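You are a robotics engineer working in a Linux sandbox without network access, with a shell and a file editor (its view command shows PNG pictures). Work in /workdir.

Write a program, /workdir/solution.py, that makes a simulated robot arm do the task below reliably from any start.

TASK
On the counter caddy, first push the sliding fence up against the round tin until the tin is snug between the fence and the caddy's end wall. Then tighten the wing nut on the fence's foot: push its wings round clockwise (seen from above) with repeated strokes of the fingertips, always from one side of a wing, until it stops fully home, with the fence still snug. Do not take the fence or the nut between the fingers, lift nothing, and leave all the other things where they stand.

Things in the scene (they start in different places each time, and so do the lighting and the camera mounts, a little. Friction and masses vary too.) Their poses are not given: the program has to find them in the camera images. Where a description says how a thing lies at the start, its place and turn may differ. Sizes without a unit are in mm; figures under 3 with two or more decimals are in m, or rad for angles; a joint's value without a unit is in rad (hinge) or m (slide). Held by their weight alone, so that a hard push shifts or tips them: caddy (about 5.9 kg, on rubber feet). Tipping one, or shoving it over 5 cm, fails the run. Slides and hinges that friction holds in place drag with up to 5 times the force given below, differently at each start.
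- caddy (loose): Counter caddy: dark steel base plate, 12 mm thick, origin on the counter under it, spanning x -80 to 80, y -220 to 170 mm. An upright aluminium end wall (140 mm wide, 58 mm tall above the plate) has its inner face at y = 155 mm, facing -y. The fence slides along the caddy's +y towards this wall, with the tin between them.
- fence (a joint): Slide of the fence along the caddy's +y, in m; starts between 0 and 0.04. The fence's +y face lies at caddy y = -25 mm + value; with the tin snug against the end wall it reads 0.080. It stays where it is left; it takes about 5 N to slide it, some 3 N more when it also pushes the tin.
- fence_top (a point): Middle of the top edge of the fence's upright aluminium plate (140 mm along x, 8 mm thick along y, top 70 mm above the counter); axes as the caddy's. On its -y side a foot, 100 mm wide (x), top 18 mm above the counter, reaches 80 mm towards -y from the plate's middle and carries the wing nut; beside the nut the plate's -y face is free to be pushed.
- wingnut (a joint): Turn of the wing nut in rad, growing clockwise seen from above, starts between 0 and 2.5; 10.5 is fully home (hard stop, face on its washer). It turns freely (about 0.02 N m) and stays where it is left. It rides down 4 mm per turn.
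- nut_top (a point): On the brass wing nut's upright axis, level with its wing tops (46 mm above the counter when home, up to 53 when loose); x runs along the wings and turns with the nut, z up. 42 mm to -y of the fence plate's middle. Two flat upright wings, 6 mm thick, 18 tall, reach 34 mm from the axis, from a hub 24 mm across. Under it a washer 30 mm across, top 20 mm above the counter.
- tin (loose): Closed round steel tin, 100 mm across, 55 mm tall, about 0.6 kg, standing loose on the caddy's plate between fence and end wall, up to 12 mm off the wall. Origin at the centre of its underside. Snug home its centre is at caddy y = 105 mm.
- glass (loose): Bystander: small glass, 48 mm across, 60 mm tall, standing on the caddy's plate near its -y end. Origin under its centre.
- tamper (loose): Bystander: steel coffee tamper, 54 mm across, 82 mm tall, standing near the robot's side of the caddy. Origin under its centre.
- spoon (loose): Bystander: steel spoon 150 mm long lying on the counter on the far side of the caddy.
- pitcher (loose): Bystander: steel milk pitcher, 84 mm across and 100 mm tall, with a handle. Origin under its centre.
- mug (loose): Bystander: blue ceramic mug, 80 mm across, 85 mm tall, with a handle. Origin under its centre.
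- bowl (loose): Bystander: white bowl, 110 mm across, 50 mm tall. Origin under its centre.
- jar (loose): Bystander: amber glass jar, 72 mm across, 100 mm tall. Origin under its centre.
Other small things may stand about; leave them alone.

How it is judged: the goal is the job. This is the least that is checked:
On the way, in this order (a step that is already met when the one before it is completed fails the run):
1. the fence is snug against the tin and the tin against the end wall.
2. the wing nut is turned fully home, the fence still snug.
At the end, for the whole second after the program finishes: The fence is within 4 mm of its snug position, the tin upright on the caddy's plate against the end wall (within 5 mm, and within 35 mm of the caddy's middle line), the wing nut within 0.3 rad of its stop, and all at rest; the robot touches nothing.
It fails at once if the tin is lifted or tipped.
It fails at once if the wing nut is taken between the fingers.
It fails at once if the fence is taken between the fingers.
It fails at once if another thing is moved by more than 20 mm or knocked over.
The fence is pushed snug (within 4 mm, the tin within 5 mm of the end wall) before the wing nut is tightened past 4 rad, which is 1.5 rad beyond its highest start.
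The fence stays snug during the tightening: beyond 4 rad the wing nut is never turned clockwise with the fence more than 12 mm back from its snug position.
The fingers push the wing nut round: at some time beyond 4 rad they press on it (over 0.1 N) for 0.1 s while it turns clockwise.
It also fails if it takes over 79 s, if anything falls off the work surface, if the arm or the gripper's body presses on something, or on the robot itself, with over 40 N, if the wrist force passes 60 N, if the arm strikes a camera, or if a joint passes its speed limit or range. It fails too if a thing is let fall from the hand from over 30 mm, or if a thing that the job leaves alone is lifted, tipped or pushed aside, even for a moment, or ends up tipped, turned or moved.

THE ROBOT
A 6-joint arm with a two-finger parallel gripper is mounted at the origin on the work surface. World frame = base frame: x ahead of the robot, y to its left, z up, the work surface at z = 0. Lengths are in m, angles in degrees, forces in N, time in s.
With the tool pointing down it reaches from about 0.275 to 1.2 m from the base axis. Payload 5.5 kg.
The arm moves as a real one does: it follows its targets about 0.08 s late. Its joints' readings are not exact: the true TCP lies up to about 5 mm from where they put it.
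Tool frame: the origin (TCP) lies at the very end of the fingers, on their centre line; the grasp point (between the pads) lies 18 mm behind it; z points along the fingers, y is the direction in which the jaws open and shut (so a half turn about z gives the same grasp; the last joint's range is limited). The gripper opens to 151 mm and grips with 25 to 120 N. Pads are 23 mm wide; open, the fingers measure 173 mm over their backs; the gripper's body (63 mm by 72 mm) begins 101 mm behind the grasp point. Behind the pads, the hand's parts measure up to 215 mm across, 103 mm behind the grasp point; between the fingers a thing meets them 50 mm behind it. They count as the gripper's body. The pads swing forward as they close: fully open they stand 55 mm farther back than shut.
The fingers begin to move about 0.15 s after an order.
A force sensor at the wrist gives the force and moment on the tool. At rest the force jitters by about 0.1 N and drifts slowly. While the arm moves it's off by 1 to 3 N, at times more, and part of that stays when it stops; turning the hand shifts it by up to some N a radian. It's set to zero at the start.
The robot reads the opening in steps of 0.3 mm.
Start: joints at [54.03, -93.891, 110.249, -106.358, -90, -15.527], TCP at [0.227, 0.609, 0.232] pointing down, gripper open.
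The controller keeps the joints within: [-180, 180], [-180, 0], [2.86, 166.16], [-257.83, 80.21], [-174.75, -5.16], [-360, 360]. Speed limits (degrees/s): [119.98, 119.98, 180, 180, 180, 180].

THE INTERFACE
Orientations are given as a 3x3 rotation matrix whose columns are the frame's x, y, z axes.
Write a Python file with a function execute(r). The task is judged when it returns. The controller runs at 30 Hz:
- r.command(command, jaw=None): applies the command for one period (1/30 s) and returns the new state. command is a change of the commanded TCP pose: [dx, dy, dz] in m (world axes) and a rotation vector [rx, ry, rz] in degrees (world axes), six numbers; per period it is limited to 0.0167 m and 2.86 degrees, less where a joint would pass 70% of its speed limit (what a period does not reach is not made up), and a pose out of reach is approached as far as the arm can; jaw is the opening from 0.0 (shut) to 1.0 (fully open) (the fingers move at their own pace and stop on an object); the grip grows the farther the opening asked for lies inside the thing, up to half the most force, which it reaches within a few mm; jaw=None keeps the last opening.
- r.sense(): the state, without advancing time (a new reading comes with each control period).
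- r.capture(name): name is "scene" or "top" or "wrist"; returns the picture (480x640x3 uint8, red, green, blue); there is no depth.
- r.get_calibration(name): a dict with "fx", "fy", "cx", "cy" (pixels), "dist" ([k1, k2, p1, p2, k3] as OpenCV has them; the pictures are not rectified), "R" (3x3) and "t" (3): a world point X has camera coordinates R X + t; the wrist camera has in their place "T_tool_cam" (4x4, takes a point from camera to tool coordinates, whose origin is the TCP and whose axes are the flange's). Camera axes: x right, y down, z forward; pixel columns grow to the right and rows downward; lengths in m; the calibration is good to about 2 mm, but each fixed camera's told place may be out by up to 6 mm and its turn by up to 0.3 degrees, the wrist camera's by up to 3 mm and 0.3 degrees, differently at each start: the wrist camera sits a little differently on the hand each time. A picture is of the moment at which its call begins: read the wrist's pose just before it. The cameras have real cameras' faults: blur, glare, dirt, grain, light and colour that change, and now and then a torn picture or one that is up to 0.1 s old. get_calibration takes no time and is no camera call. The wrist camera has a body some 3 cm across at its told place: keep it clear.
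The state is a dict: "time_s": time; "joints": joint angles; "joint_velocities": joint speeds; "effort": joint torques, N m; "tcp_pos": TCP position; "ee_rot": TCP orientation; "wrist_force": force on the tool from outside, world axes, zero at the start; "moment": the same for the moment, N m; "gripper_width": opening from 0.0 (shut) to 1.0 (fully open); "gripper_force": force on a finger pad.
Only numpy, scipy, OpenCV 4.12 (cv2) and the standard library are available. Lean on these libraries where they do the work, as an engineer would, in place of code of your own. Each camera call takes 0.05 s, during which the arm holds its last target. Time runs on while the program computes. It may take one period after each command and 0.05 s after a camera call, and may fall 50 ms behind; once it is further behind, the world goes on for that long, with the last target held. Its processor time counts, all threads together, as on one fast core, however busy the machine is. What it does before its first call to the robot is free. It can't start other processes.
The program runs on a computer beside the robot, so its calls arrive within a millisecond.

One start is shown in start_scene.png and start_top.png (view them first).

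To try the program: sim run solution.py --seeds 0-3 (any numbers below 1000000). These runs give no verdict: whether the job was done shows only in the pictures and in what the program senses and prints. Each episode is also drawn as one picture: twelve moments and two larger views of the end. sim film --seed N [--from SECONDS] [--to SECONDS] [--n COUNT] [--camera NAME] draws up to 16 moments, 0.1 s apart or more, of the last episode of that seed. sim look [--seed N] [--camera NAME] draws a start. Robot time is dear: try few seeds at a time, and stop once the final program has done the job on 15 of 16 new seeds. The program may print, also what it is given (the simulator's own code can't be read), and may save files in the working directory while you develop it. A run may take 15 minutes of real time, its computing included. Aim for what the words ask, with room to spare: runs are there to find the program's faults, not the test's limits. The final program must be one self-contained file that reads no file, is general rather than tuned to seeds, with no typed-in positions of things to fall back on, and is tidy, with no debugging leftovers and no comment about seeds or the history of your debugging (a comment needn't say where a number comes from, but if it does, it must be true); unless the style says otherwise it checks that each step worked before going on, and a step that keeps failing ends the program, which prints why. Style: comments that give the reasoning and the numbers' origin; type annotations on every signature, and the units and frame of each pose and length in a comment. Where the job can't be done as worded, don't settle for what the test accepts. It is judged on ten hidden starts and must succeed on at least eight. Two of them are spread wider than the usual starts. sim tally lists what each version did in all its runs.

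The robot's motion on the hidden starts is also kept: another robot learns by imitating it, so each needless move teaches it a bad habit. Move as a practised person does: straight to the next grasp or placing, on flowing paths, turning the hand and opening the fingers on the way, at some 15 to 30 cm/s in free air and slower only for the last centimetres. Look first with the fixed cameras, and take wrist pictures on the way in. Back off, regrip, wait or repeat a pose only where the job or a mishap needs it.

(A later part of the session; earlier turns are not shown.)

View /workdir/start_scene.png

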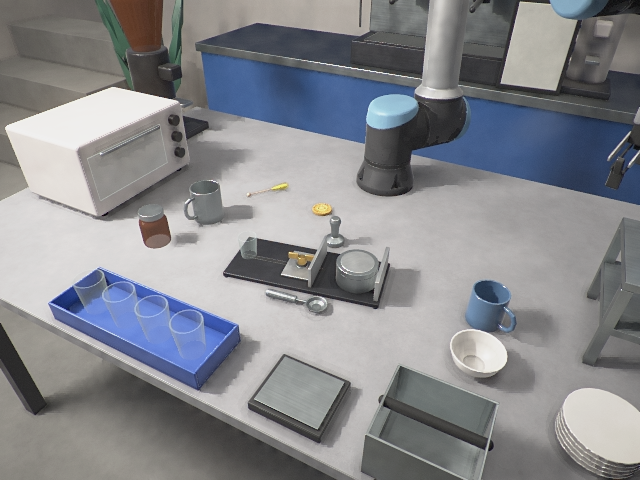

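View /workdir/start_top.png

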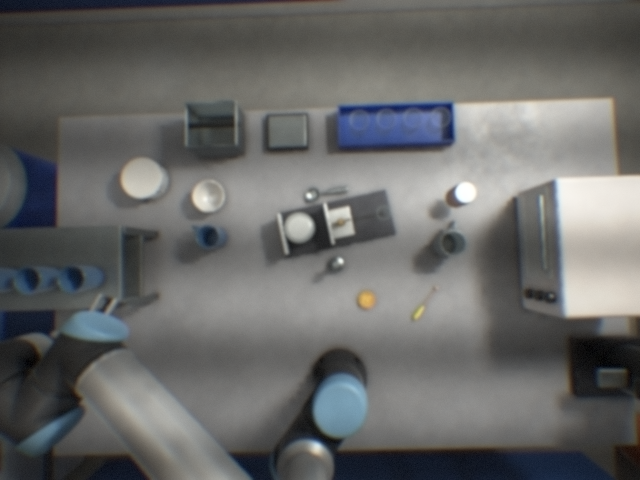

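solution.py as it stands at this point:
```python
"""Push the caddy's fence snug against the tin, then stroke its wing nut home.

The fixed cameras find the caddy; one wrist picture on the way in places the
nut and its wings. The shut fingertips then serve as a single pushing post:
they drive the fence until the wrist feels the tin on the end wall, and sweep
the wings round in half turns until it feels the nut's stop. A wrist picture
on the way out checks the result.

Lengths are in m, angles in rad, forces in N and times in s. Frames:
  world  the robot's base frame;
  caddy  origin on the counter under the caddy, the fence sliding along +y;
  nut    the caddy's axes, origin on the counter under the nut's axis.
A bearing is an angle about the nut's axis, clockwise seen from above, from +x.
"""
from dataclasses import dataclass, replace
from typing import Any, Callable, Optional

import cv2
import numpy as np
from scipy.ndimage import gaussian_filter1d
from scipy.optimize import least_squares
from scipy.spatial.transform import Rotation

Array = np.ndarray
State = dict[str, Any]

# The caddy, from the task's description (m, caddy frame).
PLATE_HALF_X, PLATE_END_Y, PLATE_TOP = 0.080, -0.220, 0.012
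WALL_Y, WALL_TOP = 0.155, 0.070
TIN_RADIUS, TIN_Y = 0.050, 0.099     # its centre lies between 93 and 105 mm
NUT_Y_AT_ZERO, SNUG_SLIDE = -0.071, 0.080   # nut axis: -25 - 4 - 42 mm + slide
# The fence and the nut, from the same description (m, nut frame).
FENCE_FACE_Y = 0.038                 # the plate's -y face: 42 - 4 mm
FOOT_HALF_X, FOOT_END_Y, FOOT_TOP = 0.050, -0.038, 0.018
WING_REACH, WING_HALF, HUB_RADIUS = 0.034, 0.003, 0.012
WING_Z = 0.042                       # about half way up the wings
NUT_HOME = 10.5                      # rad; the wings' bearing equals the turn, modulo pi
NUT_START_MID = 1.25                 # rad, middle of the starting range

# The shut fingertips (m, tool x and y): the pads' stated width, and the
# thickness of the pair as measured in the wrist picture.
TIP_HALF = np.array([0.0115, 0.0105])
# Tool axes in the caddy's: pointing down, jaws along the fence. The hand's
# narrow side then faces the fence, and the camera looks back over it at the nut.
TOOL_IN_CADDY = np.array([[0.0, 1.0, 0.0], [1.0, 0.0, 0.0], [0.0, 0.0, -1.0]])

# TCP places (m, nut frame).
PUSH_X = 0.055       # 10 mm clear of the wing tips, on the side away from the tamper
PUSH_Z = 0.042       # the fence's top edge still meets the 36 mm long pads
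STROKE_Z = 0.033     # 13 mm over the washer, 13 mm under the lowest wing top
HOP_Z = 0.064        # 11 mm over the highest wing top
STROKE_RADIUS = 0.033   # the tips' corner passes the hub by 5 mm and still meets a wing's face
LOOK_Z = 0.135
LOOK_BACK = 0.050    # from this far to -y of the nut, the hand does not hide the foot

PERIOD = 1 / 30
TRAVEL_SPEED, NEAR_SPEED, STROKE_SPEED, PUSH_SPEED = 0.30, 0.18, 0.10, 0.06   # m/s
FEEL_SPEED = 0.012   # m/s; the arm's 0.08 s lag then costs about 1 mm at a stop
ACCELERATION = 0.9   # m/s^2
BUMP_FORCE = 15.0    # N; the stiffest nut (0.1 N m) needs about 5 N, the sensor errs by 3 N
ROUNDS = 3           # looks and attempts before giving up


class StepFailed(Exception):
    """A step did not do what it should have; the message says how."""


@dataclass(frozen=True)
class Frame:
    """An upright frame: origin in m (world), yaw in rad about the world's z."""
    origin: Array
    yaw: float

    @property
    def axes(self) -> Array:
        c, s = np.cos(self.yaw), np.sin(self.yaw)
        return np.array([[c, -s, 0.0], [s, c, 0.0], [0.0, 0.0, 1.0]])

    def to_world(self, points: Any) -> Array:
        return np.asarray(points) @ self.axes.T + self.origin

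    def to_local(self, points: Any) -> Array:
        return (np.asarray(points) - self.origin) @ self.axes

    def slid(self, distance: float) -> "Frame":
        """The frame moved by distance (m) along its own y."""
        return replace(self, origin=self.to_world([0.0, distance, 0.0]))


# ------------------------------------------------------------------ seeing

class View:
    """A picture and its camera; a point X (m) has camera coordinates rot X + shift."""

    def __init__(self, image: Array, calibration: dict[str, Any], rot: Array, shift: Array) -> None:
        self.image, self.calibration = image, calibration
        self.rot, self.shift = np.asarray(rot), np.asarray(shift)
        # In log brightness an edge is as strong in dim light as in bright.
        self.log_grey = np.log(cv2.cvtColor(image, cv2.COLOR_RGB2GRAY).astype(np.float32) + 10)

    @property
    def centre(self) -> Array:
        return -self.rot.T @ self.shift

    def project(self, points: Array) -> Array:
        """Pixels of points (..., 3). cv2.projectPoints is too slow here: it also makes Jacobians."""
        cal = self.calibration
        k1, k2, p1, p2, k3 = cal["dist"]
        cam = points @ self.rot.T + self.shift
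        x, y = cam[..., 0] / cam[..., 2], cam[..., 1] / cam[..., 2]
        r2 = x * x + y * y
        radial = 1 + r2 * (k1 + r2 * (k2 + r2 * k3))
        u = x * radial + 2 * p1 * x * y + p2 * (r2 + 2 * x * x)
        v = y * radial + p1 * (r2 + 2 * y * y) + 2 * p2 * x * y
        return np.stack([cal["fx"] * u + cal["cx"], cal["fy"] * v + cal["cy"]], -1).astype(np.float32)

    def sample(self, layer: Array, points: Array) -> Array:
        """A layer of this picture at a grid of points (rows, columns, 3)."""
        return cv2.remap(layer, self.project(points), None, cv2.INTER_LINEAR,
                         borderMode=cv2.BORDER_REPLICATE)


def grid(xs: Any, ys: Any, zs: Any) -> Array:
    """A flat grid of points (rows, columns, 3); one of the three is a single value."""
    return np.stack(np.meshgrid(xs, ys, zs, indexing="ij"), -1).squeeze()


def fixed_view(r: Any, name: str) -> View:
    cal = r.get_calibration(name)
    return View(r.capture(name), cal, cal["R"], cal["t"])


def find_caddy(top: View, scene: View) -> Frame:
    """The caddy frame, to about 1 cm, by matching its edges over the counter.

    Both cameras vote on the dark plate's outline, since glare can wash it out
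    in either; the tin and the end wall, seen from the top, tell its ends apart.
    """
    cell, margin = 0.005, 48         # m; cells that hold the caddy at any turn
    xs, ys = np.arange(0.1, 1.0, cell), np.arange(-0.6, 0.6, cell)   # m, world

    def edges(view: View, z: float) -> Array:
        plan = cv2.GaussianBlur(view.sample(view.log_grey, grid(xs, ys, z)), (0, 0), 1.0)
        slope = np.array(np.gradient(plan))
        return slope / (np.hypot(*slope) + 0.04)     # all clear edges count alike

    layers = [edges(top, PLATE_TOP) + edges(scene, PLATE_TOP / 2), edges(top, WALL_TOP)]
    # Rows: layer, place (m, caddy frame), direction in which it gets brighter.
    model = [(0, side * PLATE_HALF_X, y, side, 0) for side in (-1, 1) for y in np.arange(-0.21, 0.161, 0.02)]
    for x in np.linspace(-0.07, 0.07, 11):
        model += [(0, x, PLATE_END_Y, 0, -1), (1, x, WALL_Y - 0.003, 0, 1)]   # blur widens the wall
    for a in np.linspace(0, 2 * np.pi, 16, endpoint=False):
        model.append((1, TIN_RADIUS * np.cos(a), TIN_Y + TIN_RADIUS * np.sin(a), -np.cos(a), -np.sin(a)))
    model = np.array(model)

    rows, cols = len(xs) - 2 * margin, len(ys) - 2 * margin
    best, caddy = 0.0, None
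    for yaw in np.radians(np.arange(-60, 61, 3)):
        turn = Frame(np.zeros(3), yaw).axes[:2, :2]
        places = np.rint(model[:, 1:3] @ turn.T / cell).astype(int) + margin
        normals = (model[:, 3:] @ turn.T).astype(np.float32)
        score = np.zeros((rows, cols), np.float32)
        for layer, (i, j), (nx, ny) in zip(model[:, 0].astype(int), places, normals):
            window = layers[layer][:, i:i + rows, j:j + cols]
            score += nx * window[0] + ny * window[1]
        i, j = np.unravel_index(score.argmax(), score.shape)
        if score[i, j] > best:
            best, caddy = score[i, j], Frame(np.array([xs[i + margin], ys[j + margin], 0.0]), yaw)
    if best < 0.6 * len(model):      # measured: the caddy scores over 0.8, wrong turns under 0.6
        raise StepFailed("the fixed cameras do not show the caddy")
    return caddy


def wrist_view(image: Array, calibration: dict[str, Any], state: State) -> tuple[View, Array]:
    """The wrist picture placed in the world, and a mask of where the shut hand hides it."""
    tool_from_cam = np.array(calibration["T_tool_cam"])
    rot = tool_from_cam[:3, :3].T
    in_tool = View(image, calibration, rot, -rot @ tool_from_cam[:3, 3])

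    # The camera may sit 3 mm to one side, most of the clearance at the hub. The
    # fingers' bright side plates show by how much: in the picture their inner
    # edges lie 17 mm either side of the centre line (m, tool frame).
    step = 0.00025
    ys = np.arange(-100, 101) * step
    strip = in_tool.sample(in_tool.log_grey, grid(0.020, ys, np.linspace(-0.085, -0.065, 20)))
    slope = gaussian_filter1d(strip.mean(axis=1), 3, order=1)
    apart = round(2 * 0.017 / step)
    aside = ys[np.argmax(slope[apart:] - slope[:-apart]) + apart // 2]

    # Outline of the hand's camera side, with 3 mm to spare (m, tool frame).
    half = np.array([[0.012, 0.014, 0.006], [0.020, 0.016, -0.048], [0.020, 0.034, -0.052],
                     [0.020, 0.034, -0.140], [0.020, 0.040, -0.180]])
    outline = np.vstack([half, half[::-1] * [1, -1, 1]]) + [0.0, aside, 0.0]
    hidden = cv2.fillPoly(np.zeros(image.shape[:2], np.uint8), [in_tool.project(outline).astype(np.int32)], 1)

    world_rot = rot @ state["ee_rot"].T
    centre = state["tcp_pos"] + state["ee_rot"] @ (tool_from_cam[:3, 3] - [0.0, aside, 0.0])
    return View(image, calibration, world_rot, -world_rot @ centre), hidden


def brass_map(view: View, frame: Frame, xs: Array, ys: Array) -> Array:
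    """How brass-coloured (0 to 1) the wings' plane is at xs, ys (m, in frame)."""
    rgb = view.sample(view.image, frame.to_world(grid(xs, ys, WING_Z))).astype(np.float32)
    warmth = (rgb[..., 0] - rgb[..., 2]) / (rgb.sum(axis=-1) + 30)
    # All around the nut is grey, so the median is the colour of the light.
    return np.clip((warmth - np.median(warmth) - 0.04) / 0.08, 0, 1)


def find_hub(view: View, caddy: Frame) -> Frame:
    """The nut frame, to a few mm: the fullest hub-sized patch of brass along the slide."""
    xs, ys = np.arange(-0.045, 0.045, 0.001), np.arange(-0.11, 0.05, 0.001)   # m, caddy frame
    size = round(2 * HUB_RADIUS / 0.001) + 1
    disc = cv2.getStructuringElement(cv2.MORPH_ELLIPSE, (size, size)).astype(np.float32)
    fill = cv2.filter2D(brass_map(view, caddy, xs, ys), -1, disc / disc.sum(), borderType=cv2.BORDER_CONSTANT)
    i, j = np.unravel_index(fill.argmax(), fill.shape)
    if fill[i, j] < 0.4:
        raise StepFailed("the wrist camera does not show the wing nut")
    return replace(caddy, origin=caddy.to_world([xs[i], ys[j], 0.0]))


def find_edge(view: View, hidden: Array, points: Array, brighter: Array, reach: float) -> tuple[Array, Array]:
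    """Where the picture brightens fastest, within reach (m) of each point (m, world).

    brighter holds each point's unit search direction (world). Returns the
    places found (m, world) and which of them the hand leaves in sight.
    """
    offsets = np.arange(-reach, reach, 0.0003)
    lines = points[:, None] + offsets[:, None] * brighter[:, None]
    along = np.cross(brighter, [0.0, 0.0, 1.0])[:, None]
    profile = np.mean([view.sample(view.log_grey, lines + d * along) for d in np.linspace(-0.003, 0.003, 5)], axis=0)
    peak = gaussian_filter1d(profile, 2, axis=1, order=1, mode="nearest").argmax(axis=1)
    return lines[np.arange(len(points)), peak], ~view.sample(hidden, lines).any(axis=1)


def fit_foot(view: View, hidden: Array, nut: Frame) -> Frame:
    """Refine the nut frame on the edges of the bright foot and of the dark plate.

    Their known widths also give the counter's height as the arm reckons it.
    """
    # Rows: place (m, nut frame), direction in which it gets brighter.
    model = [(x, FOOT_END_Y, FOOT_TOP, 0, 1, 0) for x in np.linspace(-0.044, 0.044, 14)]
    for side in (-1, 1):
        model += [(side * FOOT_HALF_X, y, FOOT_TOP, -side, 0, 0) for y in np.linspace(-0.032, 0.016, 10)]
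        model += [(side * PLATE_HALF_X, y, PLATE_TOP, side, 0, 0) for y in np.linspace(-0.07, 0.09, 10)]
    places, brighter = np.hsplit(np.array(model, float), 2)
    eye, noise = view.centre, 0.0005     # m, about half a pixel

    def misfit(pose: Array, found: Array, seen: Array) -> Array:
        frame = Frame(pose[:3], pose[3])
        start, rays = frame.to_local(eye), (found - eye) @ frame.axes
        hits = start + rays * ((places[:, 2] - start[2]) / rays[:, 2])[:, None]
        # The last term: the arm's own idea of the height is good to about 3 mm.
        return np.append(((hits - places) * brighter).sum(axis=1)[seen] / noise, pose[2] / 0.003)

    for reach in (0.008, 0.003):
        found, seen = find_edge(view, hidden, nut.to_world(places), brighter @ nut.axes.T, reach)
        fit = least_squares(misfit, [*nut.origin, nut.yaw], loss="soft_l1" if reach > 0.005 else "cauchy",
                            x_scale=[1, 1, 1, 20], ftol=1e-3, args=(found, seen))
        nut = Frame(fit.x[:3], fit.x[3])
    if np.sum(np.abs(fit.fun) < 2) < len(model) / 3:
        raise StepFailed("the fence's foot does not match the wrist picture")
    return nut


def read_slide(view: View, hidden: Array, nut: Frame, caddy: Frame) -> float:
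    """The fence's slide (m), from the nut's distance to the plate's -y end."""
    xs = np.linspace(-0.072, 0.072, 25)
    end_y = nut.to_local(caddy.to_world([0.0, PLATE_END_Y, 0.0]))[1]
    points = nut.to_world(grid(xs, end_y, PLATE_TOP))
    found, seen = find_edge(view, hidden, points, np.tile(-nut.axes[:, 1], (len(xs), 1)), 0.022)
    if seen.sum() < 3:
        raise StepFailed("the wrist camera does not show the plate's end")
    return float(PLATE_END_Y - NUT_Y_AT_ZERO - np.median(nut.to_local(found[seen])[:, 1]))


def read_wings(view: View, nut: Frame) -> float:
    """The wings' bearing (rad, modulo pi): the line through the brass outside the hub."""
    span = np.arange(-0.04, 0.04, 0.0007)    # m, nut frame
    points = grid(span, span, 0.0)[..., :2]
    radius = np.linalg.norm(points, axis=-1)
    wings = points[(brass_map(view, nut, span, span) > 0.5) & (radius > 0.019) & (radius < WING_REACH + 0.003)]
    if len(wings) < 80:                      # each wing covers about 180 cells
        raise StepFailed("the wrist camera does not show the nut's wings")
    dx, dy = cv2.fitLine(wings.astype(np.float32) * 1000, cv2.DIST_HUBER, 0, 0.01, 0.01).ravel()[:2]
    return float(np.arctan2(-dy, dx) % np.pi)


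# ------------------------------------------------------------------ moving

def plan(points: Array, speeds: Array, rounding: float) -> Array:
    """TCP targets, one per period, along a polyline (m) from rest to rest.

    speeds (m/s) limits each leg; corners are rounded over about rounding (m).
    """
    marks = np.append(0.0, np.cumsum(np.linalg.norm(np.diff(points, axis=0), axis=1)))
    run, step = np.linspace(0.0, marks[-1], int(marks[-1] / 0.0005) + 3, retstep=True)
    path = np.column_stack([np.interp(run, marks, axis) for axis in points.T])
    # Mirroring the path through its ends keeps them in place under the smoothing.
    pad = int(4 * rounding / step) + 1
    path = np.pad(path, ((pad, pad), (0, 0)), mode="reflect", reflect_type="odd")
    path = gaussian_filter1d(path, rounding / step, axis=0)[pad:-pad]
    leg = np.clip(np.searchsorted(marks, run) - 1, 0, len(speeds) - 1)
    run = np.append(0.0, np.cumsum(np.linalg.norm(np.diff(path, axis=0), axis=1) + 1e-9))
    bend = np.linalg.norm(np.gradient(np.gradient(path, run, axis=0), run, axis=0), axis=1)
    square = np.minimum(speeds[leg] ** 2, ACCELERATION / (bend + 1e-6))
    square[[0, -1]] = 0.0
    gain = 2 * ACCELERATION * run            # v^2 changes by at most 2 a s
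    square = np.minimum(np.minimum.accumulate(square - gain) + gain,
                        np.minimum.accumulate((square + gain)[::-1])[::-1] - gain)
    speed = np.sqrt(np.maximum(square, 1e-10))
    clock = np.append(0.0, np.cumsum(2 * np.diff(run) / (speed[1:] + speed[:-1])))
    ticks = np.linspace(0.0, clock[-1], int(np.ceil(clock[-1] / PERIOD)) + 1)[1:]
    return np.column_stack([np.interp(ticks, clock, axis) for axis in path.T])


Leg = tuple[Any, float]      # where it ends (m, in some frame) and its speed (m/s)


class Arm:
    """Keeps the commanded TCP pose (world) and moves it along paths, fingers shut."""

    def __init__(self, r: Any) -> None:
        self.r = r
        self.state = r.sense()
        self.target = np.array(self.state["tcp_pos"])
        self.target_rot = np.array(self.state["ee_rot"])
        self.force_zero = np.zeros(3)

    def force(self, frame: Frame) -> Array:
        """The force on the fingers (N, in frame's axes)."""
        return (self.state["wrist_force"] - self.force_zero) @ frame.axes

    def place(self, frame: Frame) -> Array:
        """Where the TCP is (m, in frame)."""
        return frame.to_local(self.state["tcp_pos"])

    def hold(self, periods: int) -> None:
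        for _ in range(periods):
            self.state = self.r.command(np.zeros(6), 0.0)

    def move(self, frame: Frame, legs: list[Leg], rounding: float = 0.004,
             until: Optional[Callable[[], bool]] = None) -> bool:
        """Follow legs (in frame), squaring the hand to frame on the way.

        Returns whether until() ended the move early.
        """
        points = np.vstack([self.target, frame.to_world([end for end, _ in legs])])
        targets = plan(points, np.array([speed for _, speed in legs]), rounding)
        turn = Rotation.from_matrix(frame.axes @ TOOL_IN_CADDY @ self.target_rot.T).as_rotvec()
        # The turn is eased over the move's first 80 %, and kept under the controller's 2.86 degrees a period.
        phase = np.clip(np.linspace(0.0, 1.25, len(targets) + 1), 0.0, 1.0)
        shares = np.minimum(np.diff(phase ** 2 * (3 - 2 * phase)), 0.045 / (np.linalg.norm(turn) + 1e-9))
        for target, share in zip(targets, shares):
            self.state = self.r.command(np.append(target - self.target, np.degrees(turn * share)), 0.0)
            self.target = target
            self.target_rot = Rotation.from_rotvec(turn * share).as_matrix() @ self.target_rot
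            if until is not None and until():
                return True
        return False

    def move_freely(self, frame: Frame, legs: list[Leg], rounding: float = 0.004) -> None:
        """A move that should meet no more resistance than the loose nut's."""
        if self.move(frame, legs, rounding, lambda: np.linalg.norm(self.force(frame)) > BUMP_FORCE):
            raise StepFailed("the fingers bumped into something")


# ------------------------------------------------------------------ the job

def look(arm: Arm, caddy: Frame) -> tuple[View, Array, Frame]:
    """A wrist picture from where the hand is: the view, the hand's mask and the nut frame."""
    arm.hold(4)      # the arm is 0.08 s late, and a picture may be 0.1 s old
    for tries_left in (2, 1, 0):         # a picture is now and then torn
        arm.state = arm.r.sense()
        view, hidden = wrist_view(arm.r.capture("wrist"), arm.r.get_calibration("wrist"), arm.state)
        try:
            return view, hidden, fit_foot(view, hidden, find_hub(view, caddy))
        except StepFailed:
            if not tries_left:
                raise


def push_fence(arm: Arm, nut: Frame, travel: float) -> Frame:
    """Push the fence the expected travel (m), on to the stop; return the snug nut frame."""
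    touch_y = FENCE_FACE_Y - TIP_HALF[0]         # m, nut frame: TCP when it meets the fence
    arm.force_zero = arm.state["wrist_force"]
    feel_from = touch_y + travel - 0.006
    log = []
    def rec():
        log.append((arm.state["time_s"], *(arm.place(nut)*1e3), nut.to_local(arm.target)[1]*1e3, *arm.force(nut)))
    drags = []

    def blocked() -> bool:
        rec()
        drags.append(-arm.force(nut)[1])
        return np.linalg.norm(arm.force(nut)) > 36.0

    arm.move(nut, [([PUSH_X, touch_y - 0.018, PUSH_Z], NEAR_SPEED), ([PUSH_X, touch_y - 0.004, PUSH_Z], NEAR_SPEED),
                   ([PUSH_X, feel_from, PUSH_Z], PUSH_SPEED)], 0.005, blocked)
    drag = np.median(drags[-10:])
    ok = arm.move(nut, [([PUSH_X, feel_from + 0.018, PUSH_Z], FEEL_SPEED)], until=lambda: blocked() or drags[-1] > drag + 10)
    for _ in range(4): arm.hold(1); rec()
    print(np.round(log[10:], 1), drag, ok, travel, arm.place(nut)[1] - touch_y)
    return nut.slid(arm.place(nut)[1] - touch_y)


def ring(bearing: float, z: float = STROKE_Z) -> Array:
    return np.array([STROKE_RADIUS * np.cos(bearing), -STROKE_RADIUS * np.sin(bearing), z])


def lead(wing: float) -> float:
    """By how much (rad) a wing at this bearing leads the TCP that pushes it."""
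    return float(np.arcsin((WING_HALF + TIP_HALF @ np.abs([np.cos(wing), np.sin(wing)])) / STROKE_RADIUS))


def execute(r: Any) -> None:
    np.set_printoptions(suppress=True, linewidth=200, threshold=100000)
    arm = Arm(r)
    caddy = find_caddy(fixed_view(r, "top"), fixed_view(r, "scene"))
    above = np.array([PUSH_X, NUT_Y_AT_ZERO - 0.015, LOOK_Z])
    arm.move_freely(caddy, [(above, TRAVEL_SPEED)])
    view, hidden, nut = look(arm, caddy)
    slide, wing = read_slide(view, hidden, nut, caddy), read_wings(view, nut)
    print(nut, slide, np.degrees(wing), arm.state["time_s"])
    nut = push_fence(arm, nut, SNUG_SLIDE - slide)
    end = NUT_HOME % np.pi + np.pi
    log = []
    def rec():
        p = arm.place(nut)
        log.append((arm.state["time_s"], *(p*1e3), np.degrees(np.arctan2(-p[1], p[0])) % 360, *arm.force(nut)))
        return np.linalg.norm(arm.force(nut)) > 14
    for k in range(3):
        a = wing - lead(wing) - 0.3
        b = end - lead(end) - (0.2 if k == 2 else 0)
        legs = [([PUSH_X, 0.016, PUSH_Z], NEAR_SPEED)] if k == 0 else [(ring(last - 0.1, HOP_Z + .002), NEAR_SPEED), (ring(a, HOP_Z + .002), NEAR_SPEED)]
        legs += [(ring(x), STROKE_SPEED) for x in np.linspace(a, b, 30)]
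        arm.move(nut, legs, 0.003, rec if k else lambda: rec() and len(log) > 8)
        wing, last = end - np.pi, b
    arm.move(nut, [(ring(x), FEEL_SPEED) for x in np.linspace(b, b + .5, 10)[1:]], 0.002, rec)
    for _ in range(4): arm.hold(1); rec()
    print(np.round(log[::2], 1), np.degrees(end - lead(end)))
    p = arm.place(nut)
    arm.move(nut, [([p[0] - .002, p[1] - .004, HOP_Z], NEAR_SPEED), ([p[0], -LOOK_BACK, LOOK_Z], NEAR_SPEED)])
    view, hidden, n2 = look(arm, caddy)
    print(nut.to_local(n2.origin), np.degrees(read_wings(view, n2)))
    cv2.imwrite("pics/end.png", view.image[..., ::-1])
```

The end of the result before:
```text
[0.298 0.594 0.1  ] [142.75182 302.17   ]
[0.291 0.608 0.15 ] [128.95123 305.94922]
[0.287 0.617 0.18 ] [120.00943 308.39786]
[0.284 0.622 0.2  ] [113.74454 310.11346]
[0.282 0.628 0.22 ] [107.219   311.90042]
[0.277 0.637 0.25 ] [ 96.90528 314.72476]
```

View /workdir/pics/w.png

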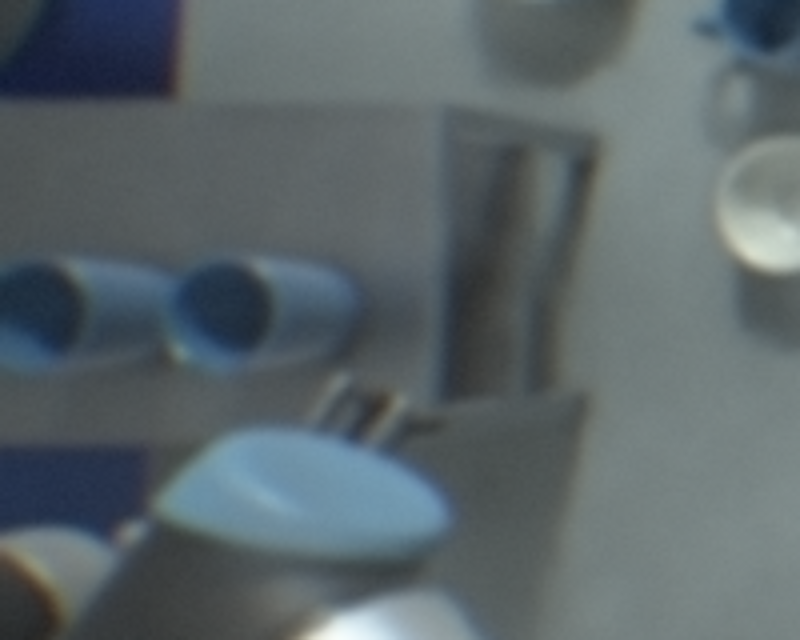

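```bash
cd /workdir; python3 - <<'E'
s=open('solution.py').read()
s=s[:s.index('# ------------------------------------------------------------------ the job')]
def rep(a,b):
    global s
    assert s.count(a)==1,a
    s=s.replace(a,b)
rep('''NUT_HOME = 10.5                      # rad; the wings' bearing equals the turn, modulo pi
NUT_START_MID = 1.25                 # rad, middle of the starting range
''','''# The wings' bearing equals the nut's turn modulo pi (measured at the stop), so
# at the home turn of 10.5 rad they lie at 62 and 242 degrees.
HOME_BEARING = 10.5 % np.pi
''')
rep('''HOP_Z = 0.064        # 11 mm over the highest wing top''','''HOP_Z = 0.066        # 13 mm over the highest wing top''')
rep('''LOOK_Z = 0.135
LOOK_BACK = 0.050    # from this far to -y of the nut, the hand does not hide the foot
''','''LOOK_Z = 0.135       # the picture then spans the plate from its -y end to the tin
LOOK_Y = -0.025      # from here the fingers do not hide the foot
FIRST_LOOK_X = 0.080  # from here they leave half of the plate's -y end in sight
TOUCH_Y = FENCE_FACE_Y - TIP_HALF[0]    # the tips meet the fence
''')
rep('''FEEL_SPEED = 0.012   # m/s; the arm's 0.08 s lag then costs about 1 mm at a stop''','''FEEL_SPEED = 0.015   # m/s; the arm's 0.08 s lag then costs about 1 mm at a stop''')
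rep('''ROUNDS = 3           # looks and attempts before giving up''','''STOP_FORCE = 10.0    # N; marks a stop, being more than the nut's drag or the tin's 3 N with that error
MAX_FENCE_DRAG = 25.0   # N, five times the stated 5 N
TRIES = 3''')
a=s.index('def find_edge'); b=s.index('def fit_foot')
s=s[:a]+'''def edge_slopes(view: View, hidden: Array, points: Array, brighter: Array,
                reach: float) -> tuple[Array, Array, Array]:
    """How fast the picture brightens along a line through each point (m, world).

    The lines run reach (m) either way along the unit vectors brighter (world).
    Returns the offsets along them (m), the slopes there, and which lines the
    hand leaves in sight.
    """
    offsets = np.arange(-reach, reach, 0.0003)
    lines = points[:, None] + offsets[:, None] * brighter[:, None]
    along = np.cross(brighter, [0.0, 0.0, 1.0])[:, None]
    profiles = np.mean([view.sample(view.log_grey, lines + d * along)
                        for d in np.linspace(-0.003, 0.003, 5)], axis=0)
    slopes = gaussian_filter1d(profiles, 2, axis=1, order=1, mode="nearest")
    return offsets, slopes, ~view.sample(hidden, lines).any(axis=1)


'''+s[b:]
rep('''    for reach in (0.008, 0.003):
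        found, seen = find_edge(view, hidden, nut.to_world(places), brighter @ nut.axes.T, reach)
        fit = least_squares(misfit, [*nut.origin, nut.yaw], loss="soft_l1" if reach > 0.005 else "cauchy",
                            x_scale=[1, 1, 1, 20], ftol=1e-3, args=(found, seen))
''','''    for reach, loss in ((0.009, "soft_l1"), (0.003, "cauchy")):     # shadows make stray edges
        points, directions = nut.to_world(places), brighter @ nut.axes.T
        offsets, slopes, seen = edge_slopes(view, hidden, points, directions, reach)
        found = points + offsets[slopes.argmax(axis=1), None] * directions
        fit = least_squares(misfit, [*nut.origin, nut.yaw], loss=loss,
                            x_scale=[1, 1, 1, 20], ftol=1e-3, args=(found, seen))
''')
rep('''    found, seen = find_edge(view, hidden, points, np.tile(-nut.axes[:, 1], (len(xs), 1)), 0.022)
''','''    offsets, slopes, seen = edge_slopes(view, hidden, points, np.tile(-nut.axes[:, 1], (len(xs), 1)), 0.030)
''')
rep('''    return float(PLATE_END_Y - NUT_Y_AT_ZERO - np.median(nut.to_local(found[seen])[:, 1]))
''','''    # Summed across the plate, its straight end outweighs the curves of the glass.
    end_y -= offsets[slopes[seen].sum(axis=0).argmax()]
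    return float(PLATE_END_Y - NUT_Y_AT_ZERO - end_y)
''')
a=s.index('    def move_freely')
s=s[:a]+'''    def bumped(self) -> bool:
        """Whether the fingers meet more resistance than a loose nut gives."""
        return bool(np.linalg.norm(self.state["wrist_force"] - self.force_zero) > BUMP_FORCE)

    def move_freely(self, frame: Frame, legs: list[Leg], rounding: float = 0.004) -> None:
        """A move (in frame) that a bump ends as a failure."""
        if self.move(frame, legs, rounding, self.bumped):
            raise StepFailed("the fingers bumped into something")


# ------------------------------------------------------------------ the job

def on_ring(bearing: float, z: float = STROKE_Z) -> Array:
    """The TCP's place (m, nut frame) at a bearing (rad) on the strokes' circle."""
    return np.array([STROKE_RADIUS * np.cos(bearing), -STROKE_RADIUS * np.sin(bearing), z])


def arc(start: float, end: float, speed: float) -> list[Leg]:
    """Legs (nut frame) along the circle from one bearing (rad) to another."""
    return [(on_ring(b), speed) for b in np.linspace(start, end, int((end - start) / 0.1) + 2)[1:]]


def behind(wing: float) -> float:
    """The TCP's bearing (rad) when the tips touch the back of a wing at this bearing."""
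    gap = WING_HALF + TIP_HALF @ np.abs([np.cos(wing), np.sin(wing)])
    return float(wing - np.arcsin(gap / STROKE_RADIUS))


class Job:
    """The steps of the task, and what has been learnt about the scene so far."""

    def __init__(self, r: Any) -> None:
        self.r, self.arm = r, Arm(r)
        self.caddy = retried(lambda: find_caddy(fixed_view(r, "top"), fixed_view(r, "scene")))
        self.nut = self.caddy.slid(NUT_Y_AT_ZERO)   # the nut frame as last seen or felt
        self.wing = 0.0                 # rad, the wings' bearing as last seen
        self.travel = 0.0               # m, the fence's way to snug as last seen
        self.snug: Optional[Frame] = None   # the nut frame with the fence snug, once felt
        self.drag: Optional[float] = None   # N, the fence's sliding force, once felt
        self.camera_bias = 0.0          # m along y, the fence as felt less as seen
        self.stroked = False            # the nut may have left its starting range
        self.stop_felt = False

    def run(self) -> None:
        """Look, do what is still to be done, and withdraw to look again."""
        self.arm.move_freely(self.caddy, [(self.first_look_place(), TRAVEL_SPEED)])
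        self.look()
        for _ in range(TRIES):
            try:
                if not self.fence_snug():
                    self.push_fence()
                if not self.nut_home():
                    self.tighten()
            except StepFailed as fault:
                print(f"Setback: {fault}.")
            self.withdraw()
            self.look()
            if self.fence_snug() and self.nut_home():
                return
        raise StepFailed("the wing nut is not home" if self.fence_snug() else "the fence is not snug")

    def fence_snug(self) -> bool:
        return self.snug is not None and self.travel < 0.003    # m, of the 4 mm allowed

    def nut_home(self) -> bool:
        off = (self.wing - HOME_BEARING + np.pi / 2) % np.pi - np.pi / 2
        return self.stop_felt and abs(off) < 0.15               # rad, half of what is allowed

    @staticmethod
    def first_look_place() -> Array:
        """The TCP's place (m, caddy frame) that shows the foot at any slide."""
        return np.array([FIRST_LOOK_X, NUT_Y_AT_ZERO + LOOK_Y, LOOK_Z])

    def look(self) -> None:
        """Place the nut, its wings and the fence from a wrist picture."""
        def read() -> None:
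            state = self.r.sense()
            view, hidden = wrist_view(self.r.capture("wrist"), self.r.get_calibration("wrist"), state)
            nut = fit_foot(view, hidden, find_hub(view, self.caddy))
            self.wing, self.nut = read_wings(view, nut), nut.slid(self.camera_bias)
            if self.snug is None:
                self.travel = SNUG_SLIDE - read_slide(view, hidden, nut, self.caddy)
            else:
                self.travel = self.nut.to_local(self.snug.origin)[1]

        self.arm.hold(4)     # the arm is 0.08 s late, and a picture may be 0.1 s old
        self.arm.force_zero = np.array(self.arm.state["wrist_force"])
        retried(read)

    def withdraw(self) -> None:
        """Ease off whatever the tips touch and rise to where the camera shows the foot."""
        frame = self.snug or self.nut
        x, y, z = self.arm.place(frame)
        legs = [([x, y - 0.005, z + 0.005], NEAR_SPEED), ([x, y - 0.005, max(z + 0.010, HOP_Z)], NEAR_SPEED)]
        if self.snug is None:
            legs.append((frame.to_local(self.caddy.to_world(self.first_look_place())), NEAR_SPEED))
        else:
            legs.append(([x, LOOK_Y, LOOK_Z], NEAR_SPEED))
        self.arm.move(frame, legs)

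    def push_fence(self) -> None:
        """Come down beside the nut and push the fence on until the tin stops it."""
        arm, nut = self.arm, self.nut
        ys: list[float] = []         # m, nut frame
        pushes: list[float] = []     # N

        def stopped() -> bool:
            ys.append(arm.place(nut)[1])
            pushes.append(-arm.force(nut)[1])
            if ys[-1] < TOUCH_Y - 0.008:
                return arm.bumped()
            if self.drag is None and ys[-1] > TOUCH_Y + 0.020:
                # The fence has at least 40 mm to go, 28 of them without the tin.
                self.drag = float(np.median(pushes[-6:]))
            return pushes[-1] > (MAX_FENCE_DRAG if self.drag is None else self.drag) + STOP_FORCE

        # The last 7 mm are felt out: the picture may be out by about 4 mm.
        stop_y, slack = TOUCH_Y + self.travel, 0.010
        felt = arm.move(nut, [([PUSH_X, TOUCH_Y - 0.026, PUSH_Z], NEAR_SPEED),
                              ([PUSH_X, TOUCH_Y - 0.008, PUSH_Z], NEAR_SPEED),
                              ([PUSH_X, stop_y - 0.007, PUSH_Z], PUSH_SPEED),
                              ([PUSH_X, stop_y + slack, PUSH_Z], FEEL_SPEED)], 0.005, stopped)
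        if not felt:
            raise StepFailed("the fence met no stop")
        if ys[-1] < stop_y - slack:
            raise StepFailed("the push was blocked short of the tin")
        if self.snug is None and self.drag is not None:
            # Where the force set in is where the fence really stood.
            free = max((i for i, push in enumerate(pushes[:-1]) if push < self.drag / 2), default=0)
            onset = (ys[free] + ys[free + 1]) / 2 - TOUCH_Y
            if abs(onset) < 0.005:
                self.camera_bias += onset
        self.nut = self.snug = nut.slid(ys[-1] - TOUCH_Y)
        self.travel = 0.0

    def tighten(self) -> None:
        """Stroke the wings round the side away from the fence until the stop is felt.

        Every stroke ends with its wing at the home bearing of 242 degrees, which
        leaves the other wing ready for the next; and the press on the stop there
        points towards the tin, so it cannot loosen the fence.
        """
        arm, nut = self.arm, self.nut
        end = behind(HOME_BEARING + np.pi)
        run_up = 0.3         # rad; the tips arrive 10 mm behind a wing
        wing = (self.wing + 0.1) % np.pi - 0.1
        x, y, z = arm.place(nut)
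        if not self.stroked and wing < 2.65:
            # From a start of 0 to 2.5 rad the stop ends the third stroke. The tips slip
            # in from the fence, joining the circle early enough to miss the hub.
            loose_strokes, start = 2, min(behind(wing) - run_up, 0.5)
            entry = [([x, y - 0.007, z], NEAR_SPEED), (on_ring(start), NEAR_SPEED)]
        else:
            # The turn is not known: any stroke may end on the stop, so none may pass it.
            wing = (wing - HOME_BEARING - 0.15) % np.pi + HOME_BEARING + 0.15
            loose_strokes, start = 0, min(behind(wing), end) - run_up
            entry = self.hop([x, y - 0.005], start)
        self.stroked, self.stop_felt = True, False
        arm.move(nut, entry[:0]) if False else None

        def pressing() -> bool:
            x, y, _ = arm.place(nut)
            return bool(arm.force(nut)[:2] @ [-y, x] / STROKE_RADIUS > STOP_FORCE)   # against the stroke

        for stroke in range(4):      # the whole 10.5 rad take at most four
            if stroke < loose_strokes:
                last, feel = end, []
            else:
                # Feeling ends 0.33 rad past the expected stop, just short of the fence.
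                last = end + 0.33
                feel = arc(end - 0.03, last, FEEL_SPEED)
            legs = entry + arc(start, end - 0.03, STROKE_SPEED) + feel
            if arm.move(nut, legs, 0.003, lambda: pressing() or arm.bumped()):
                x, y, _ = arm.place(nut)
                if np.arctan2(y, -x) + np.pi < end - 0.15 or x > 0 or not pressing():
                    raise StepFailed("a stroke was blocked before the nut's stop")
                self.stop_felt = True
                return
            start = behind(HOME_BEARING) - run_up
            entry = self.hop(on_ring(last - 0.12)[:2], start)
        raise StepFailed("the nut's stop was not felt")

    def hop(self, lift_at: Any, bearing: float) -> list[Leg]:
        """Legs up at lift_at (m, nut frame x and y), over the nut and down at a bearing (rad)."""
        height = max(HOP_Z, self.arm.place(self.nut)[2])
        return [([*lift_at, height], NEAR_SPEED), (on_ring(bearing, HOP_Z), NEAR_SPEED),
                (on_ring(bearing), NEAR_SPEED)]


def retried(step: Callable[[], Any]) -> Any:
    """The result of a step that reads pictures, tried again since one may be torn."""
    for _ in range(TRIES - 1):
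        try:
            return step()
        except StepFailed:
            continue
    return step()


def execute(r: Any) -> None:
    try:
        Job(r).run()
    except StepFailed as fault:
        print(f"Giving up: {fault}.")
    else:
        print("Done: the fence is snug and the wing nut is home.")
'''
rep("        arm.move(nut, entry[:0]) if False else None\n","")
# the force left from the push must not count as a bump
rep('''            if arm.move(nut, legs, 0.003, lambda: pressing() or arm.bumped()):''','''            if arm.move(nut, legs, 0.003, blocked):''')
rep('''        for stroke in range(4): ''','''        def blocked() -> bool:
            on_fence = arm.place(nut)[1] > TOUCH_Y - 0.003 and arm.place(nut)[0] > WING_REACH
            return not on_fence and (pressing() or arm.bumped())    # the push's force takes a moment to go

        for stroke in range(4): ''')
rep('''            if until is not None and until():
                return True
''','''            if until is not None and until():
                # The target runs ahead of the arm; take it back, or the force would go on rising.
                back = self.state["tcp_pos"] - self.target
                self.state = self.r.command(np.append(back, np.zeros(3)), 0.0)
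                self.target = self.target + back
                return True
''')
rep('''            if arm.move(nut, legs, 0.003, blocked):
                x, y, _ = arm.place(nut)
                if np.arctan2(y, -x) + np.pi < end - 0.15 or x > 0 or not pressing():
''','''            if arm.move(nut, legs, 0.003, blocked):
                if np.linalg.norm(arm.place(nut) - on_ring(end + 0.15)) > 0.010:
''')
open('solution.py','w').write(s)
E
cat > mk.sh <<'E'
# development wrapper: the solution plus logging
(cat solution.py; cat <<'P'

import pickle, time as _t
_exec=execute
class _R:
    def __init__(s,r): s.r=r; s.log=[]; s.ims=[]
    def __getattr__(s,n): return getattr(s.r,n)
    def command(s,c,j=None):
        st=s.r.command(c,j); s.log.append((st['time_s'],*st['tcp_pos'],*st['wrist_force'])); return st
    def capture(s,n):
        st=s.r.sense(); im=s.r.capture(n); s.ims.append((n,st,im,s.r.get_calibration(n))); return im
def _wrap(name):
    f=getattr(Job,name)
    def g(self):
        t0=len(self.r.log); n0=self.nut; tr=self.travel
        try: f(self)
        finally:
            L=np.array(self.r.log[t0:]); p=self.arm.place(self.nut); F=(L[:,4:]-self.arm.force_zero)@self.nut.axes
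            m=f"{name} t={self.arm.state['time_s']:.1f} "
            if name=='look': m+=f"nut={(self.nut.origin*1e3).round(1)} yaw={np.degrees(self.nut.yaw):.1f} wing={np.degrees(self.wing):.1f} travel={self.travel*1e3:.1f}"
            if name=='push_fence': m+=f"felt-seen={(n0.to_local(self.nut.origin)[1]-tr)*1e3:.1f} bias={self.camera_bias*1e3:.1f} drag={self.drag} peak={np.abs(F).max(0).round(1)}"
            if name=='tighten': m+=f"bearing={np.degrees(np.arctan2(-p[1],p[0]))%360:.1f} freeF={np.abs(F[10:-20]).max(0).round(1)} endF={F[-2].round(1)}"
            print(m); self.r.snug=self.snug and (self.snug.origin,self.snug.yaw)
    setattr(Job,name,g)
for _n in ('look','push_fence','tighten'): _wrap(_n)
def execute(r):
    R=_R(r); R.snug=None; _exec(R)
    pickle.dump(dict(log=np.array(R.log),ims=R.ims,snug=R.snug),open('d/r%d.pkl'%(_t.time_ns()//1000000),'wb'))
P
) > dev.py
E
sh mk.sh; sim run dev.py --seeds 3-7
```

```text
seed 3: ran (15.06 s, 0.06 s of it while the program computed)
  peaks (forces smoothed over 0.04 s; joint_speed as a share of its limit): {'wrist_N': 21.71, 'joint_speed': 0.27}
  printed:
    look t=3.5 nut=[611.8 -31.9  -0.9] yaw=3.5 wing=29.1 travel=43.3
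    push_fence t=5.9 felt-seen=-0.9 bias=-1.8 drag=12.2281782368092 peak=[ 3.2 22.3  7.6]
    tighten t=12.7 bearing=216.7 freeF=[2.7 2.4 2.3] endF=[ -4.4 -10.   -0.7]
    look t=13.7 nut=[609.3  10.8  -2.5] yaw=3.4 wing=62.0 travel=-0.3
    Done: the fence is snug and the wing nut is home.
seed 4: ran (14.87 s)
  peaks (forces smoothed over 0.04 s; joint_speed as a share of its limit): {'wrist_N': 23.51, 'joint_speed': 0.3}
  printed:
    look t=3.1 nut=[509.4  17.3  -4.9] yaw=-16.5 wing=37.9 travel=56.8
    push_fence t=5.7 felt-seen=-0.6 bias=-1.4 drag=12.1295896122547 peak=[ 6.  23.8  4.1]
    tighten t=12.5 bearing=217.6 freeF=[2.  2.4 2.1] endF=[-5.6 -9.9  2.8]
    look t=13.5 nut=[526.2  71.1  -6.7] yaw=-16.5 wing=62.4 travel=-0.2
    Done: the fence is snug and the wing nut is home.
seed 5: ran (14.92 s, 0.06 s of it while the program computed)
  peaks (forces smoothed over 0.04 s; joint_speed as a share of its limit): {'wrist_N': 23.61, 'joint_speed': 0.3}
  printed:
    look t=3.3 nut=[510.7 -21.   -4.2] yaw=-8.8 wing=28.7 travel=63.0
    push_fence t=5.8 felt-seen=-2.6 bias=-3.2 drag=12.188113033723454 peak=[ 1.4 25.1  2.1]
    tighten t=12.6 bearing=214.0 freeF=[2.  2.2 2.2] endF=[ -4.  -11.6   0.3]
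    look t=13.6 nut=[519.8  38.2  -6. ] yaw=-8.5 wing=61.5 travel=0.4
    Done: the fence is snug and the wing nut is home.
seed 6: ran (14.95 s, 0.05 s of it while the program computed)
  peaks (forces smoothed over 0.04 s; joint_speed as a share of its limit): {'wrist_N': 19.49, 'joint_speed': 0.29}
  printed:
    look t=3.1 nut=[514.   40.1  -1.1] yaw=-5.0 wing=64.8 travel=39.0
    push_fence t=5.9 felt-seen=5.6 bias=-1.5 drag=8.547113760842329 peak=[ 2.8 20.6  2.9]
    tighten t=12.6 bearing=218.4 freeF=[2.  2.  2.2] endF=[-6.9 -7.7  2.3]
    look t=13.6 nut=[518.4  83.7  -3.1] yaw=-4.9 wing=62.1 travel=0.8
    Done: the fence is snug and the wing nut is home.
seed 7: ran (14.62 s, 0.06 s of it while the program computed)
  peaks (forces smoothed over 0.04 s; joint_speed as a share of its limit): {'wrist_N': 23.57, 'joint_speed': 0.28}
  printed:
    look t=2.8 nut=[501.5 117.   -2.3] yaw=-10.6 wing=99.6 travel=72.9
    push_fence t=5.7 felt-seen=0.2 bias=-0.2 drag=13.090710682026739 peak=[ 7.9 25.6  4.5]
    tighten t=12.3 bearing=217.3 freeF=[2.  2.3 2.1] endF=[ -4.9 -10.4   2.4]
    look t=13.3 nut=[516.1 189.3  -4.2] yaw=-10.6 wing=62.2 travel=-0.6
    Done: the fence is snug and the wing nut is home.
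seed 3 drawn, picture: /workdir/pics/film_21_3.png
seed 4 drawn, picture: /workdir/pics/film_21_4.png
seed 5 drawn, picture: /workdir/pics/film_21_5.png
seed 6 drawn, picture: /workdir/pics/film_21_6.png
seed 7 drawn, picture: /workdir/pics/film_21_7.png
5 run
```

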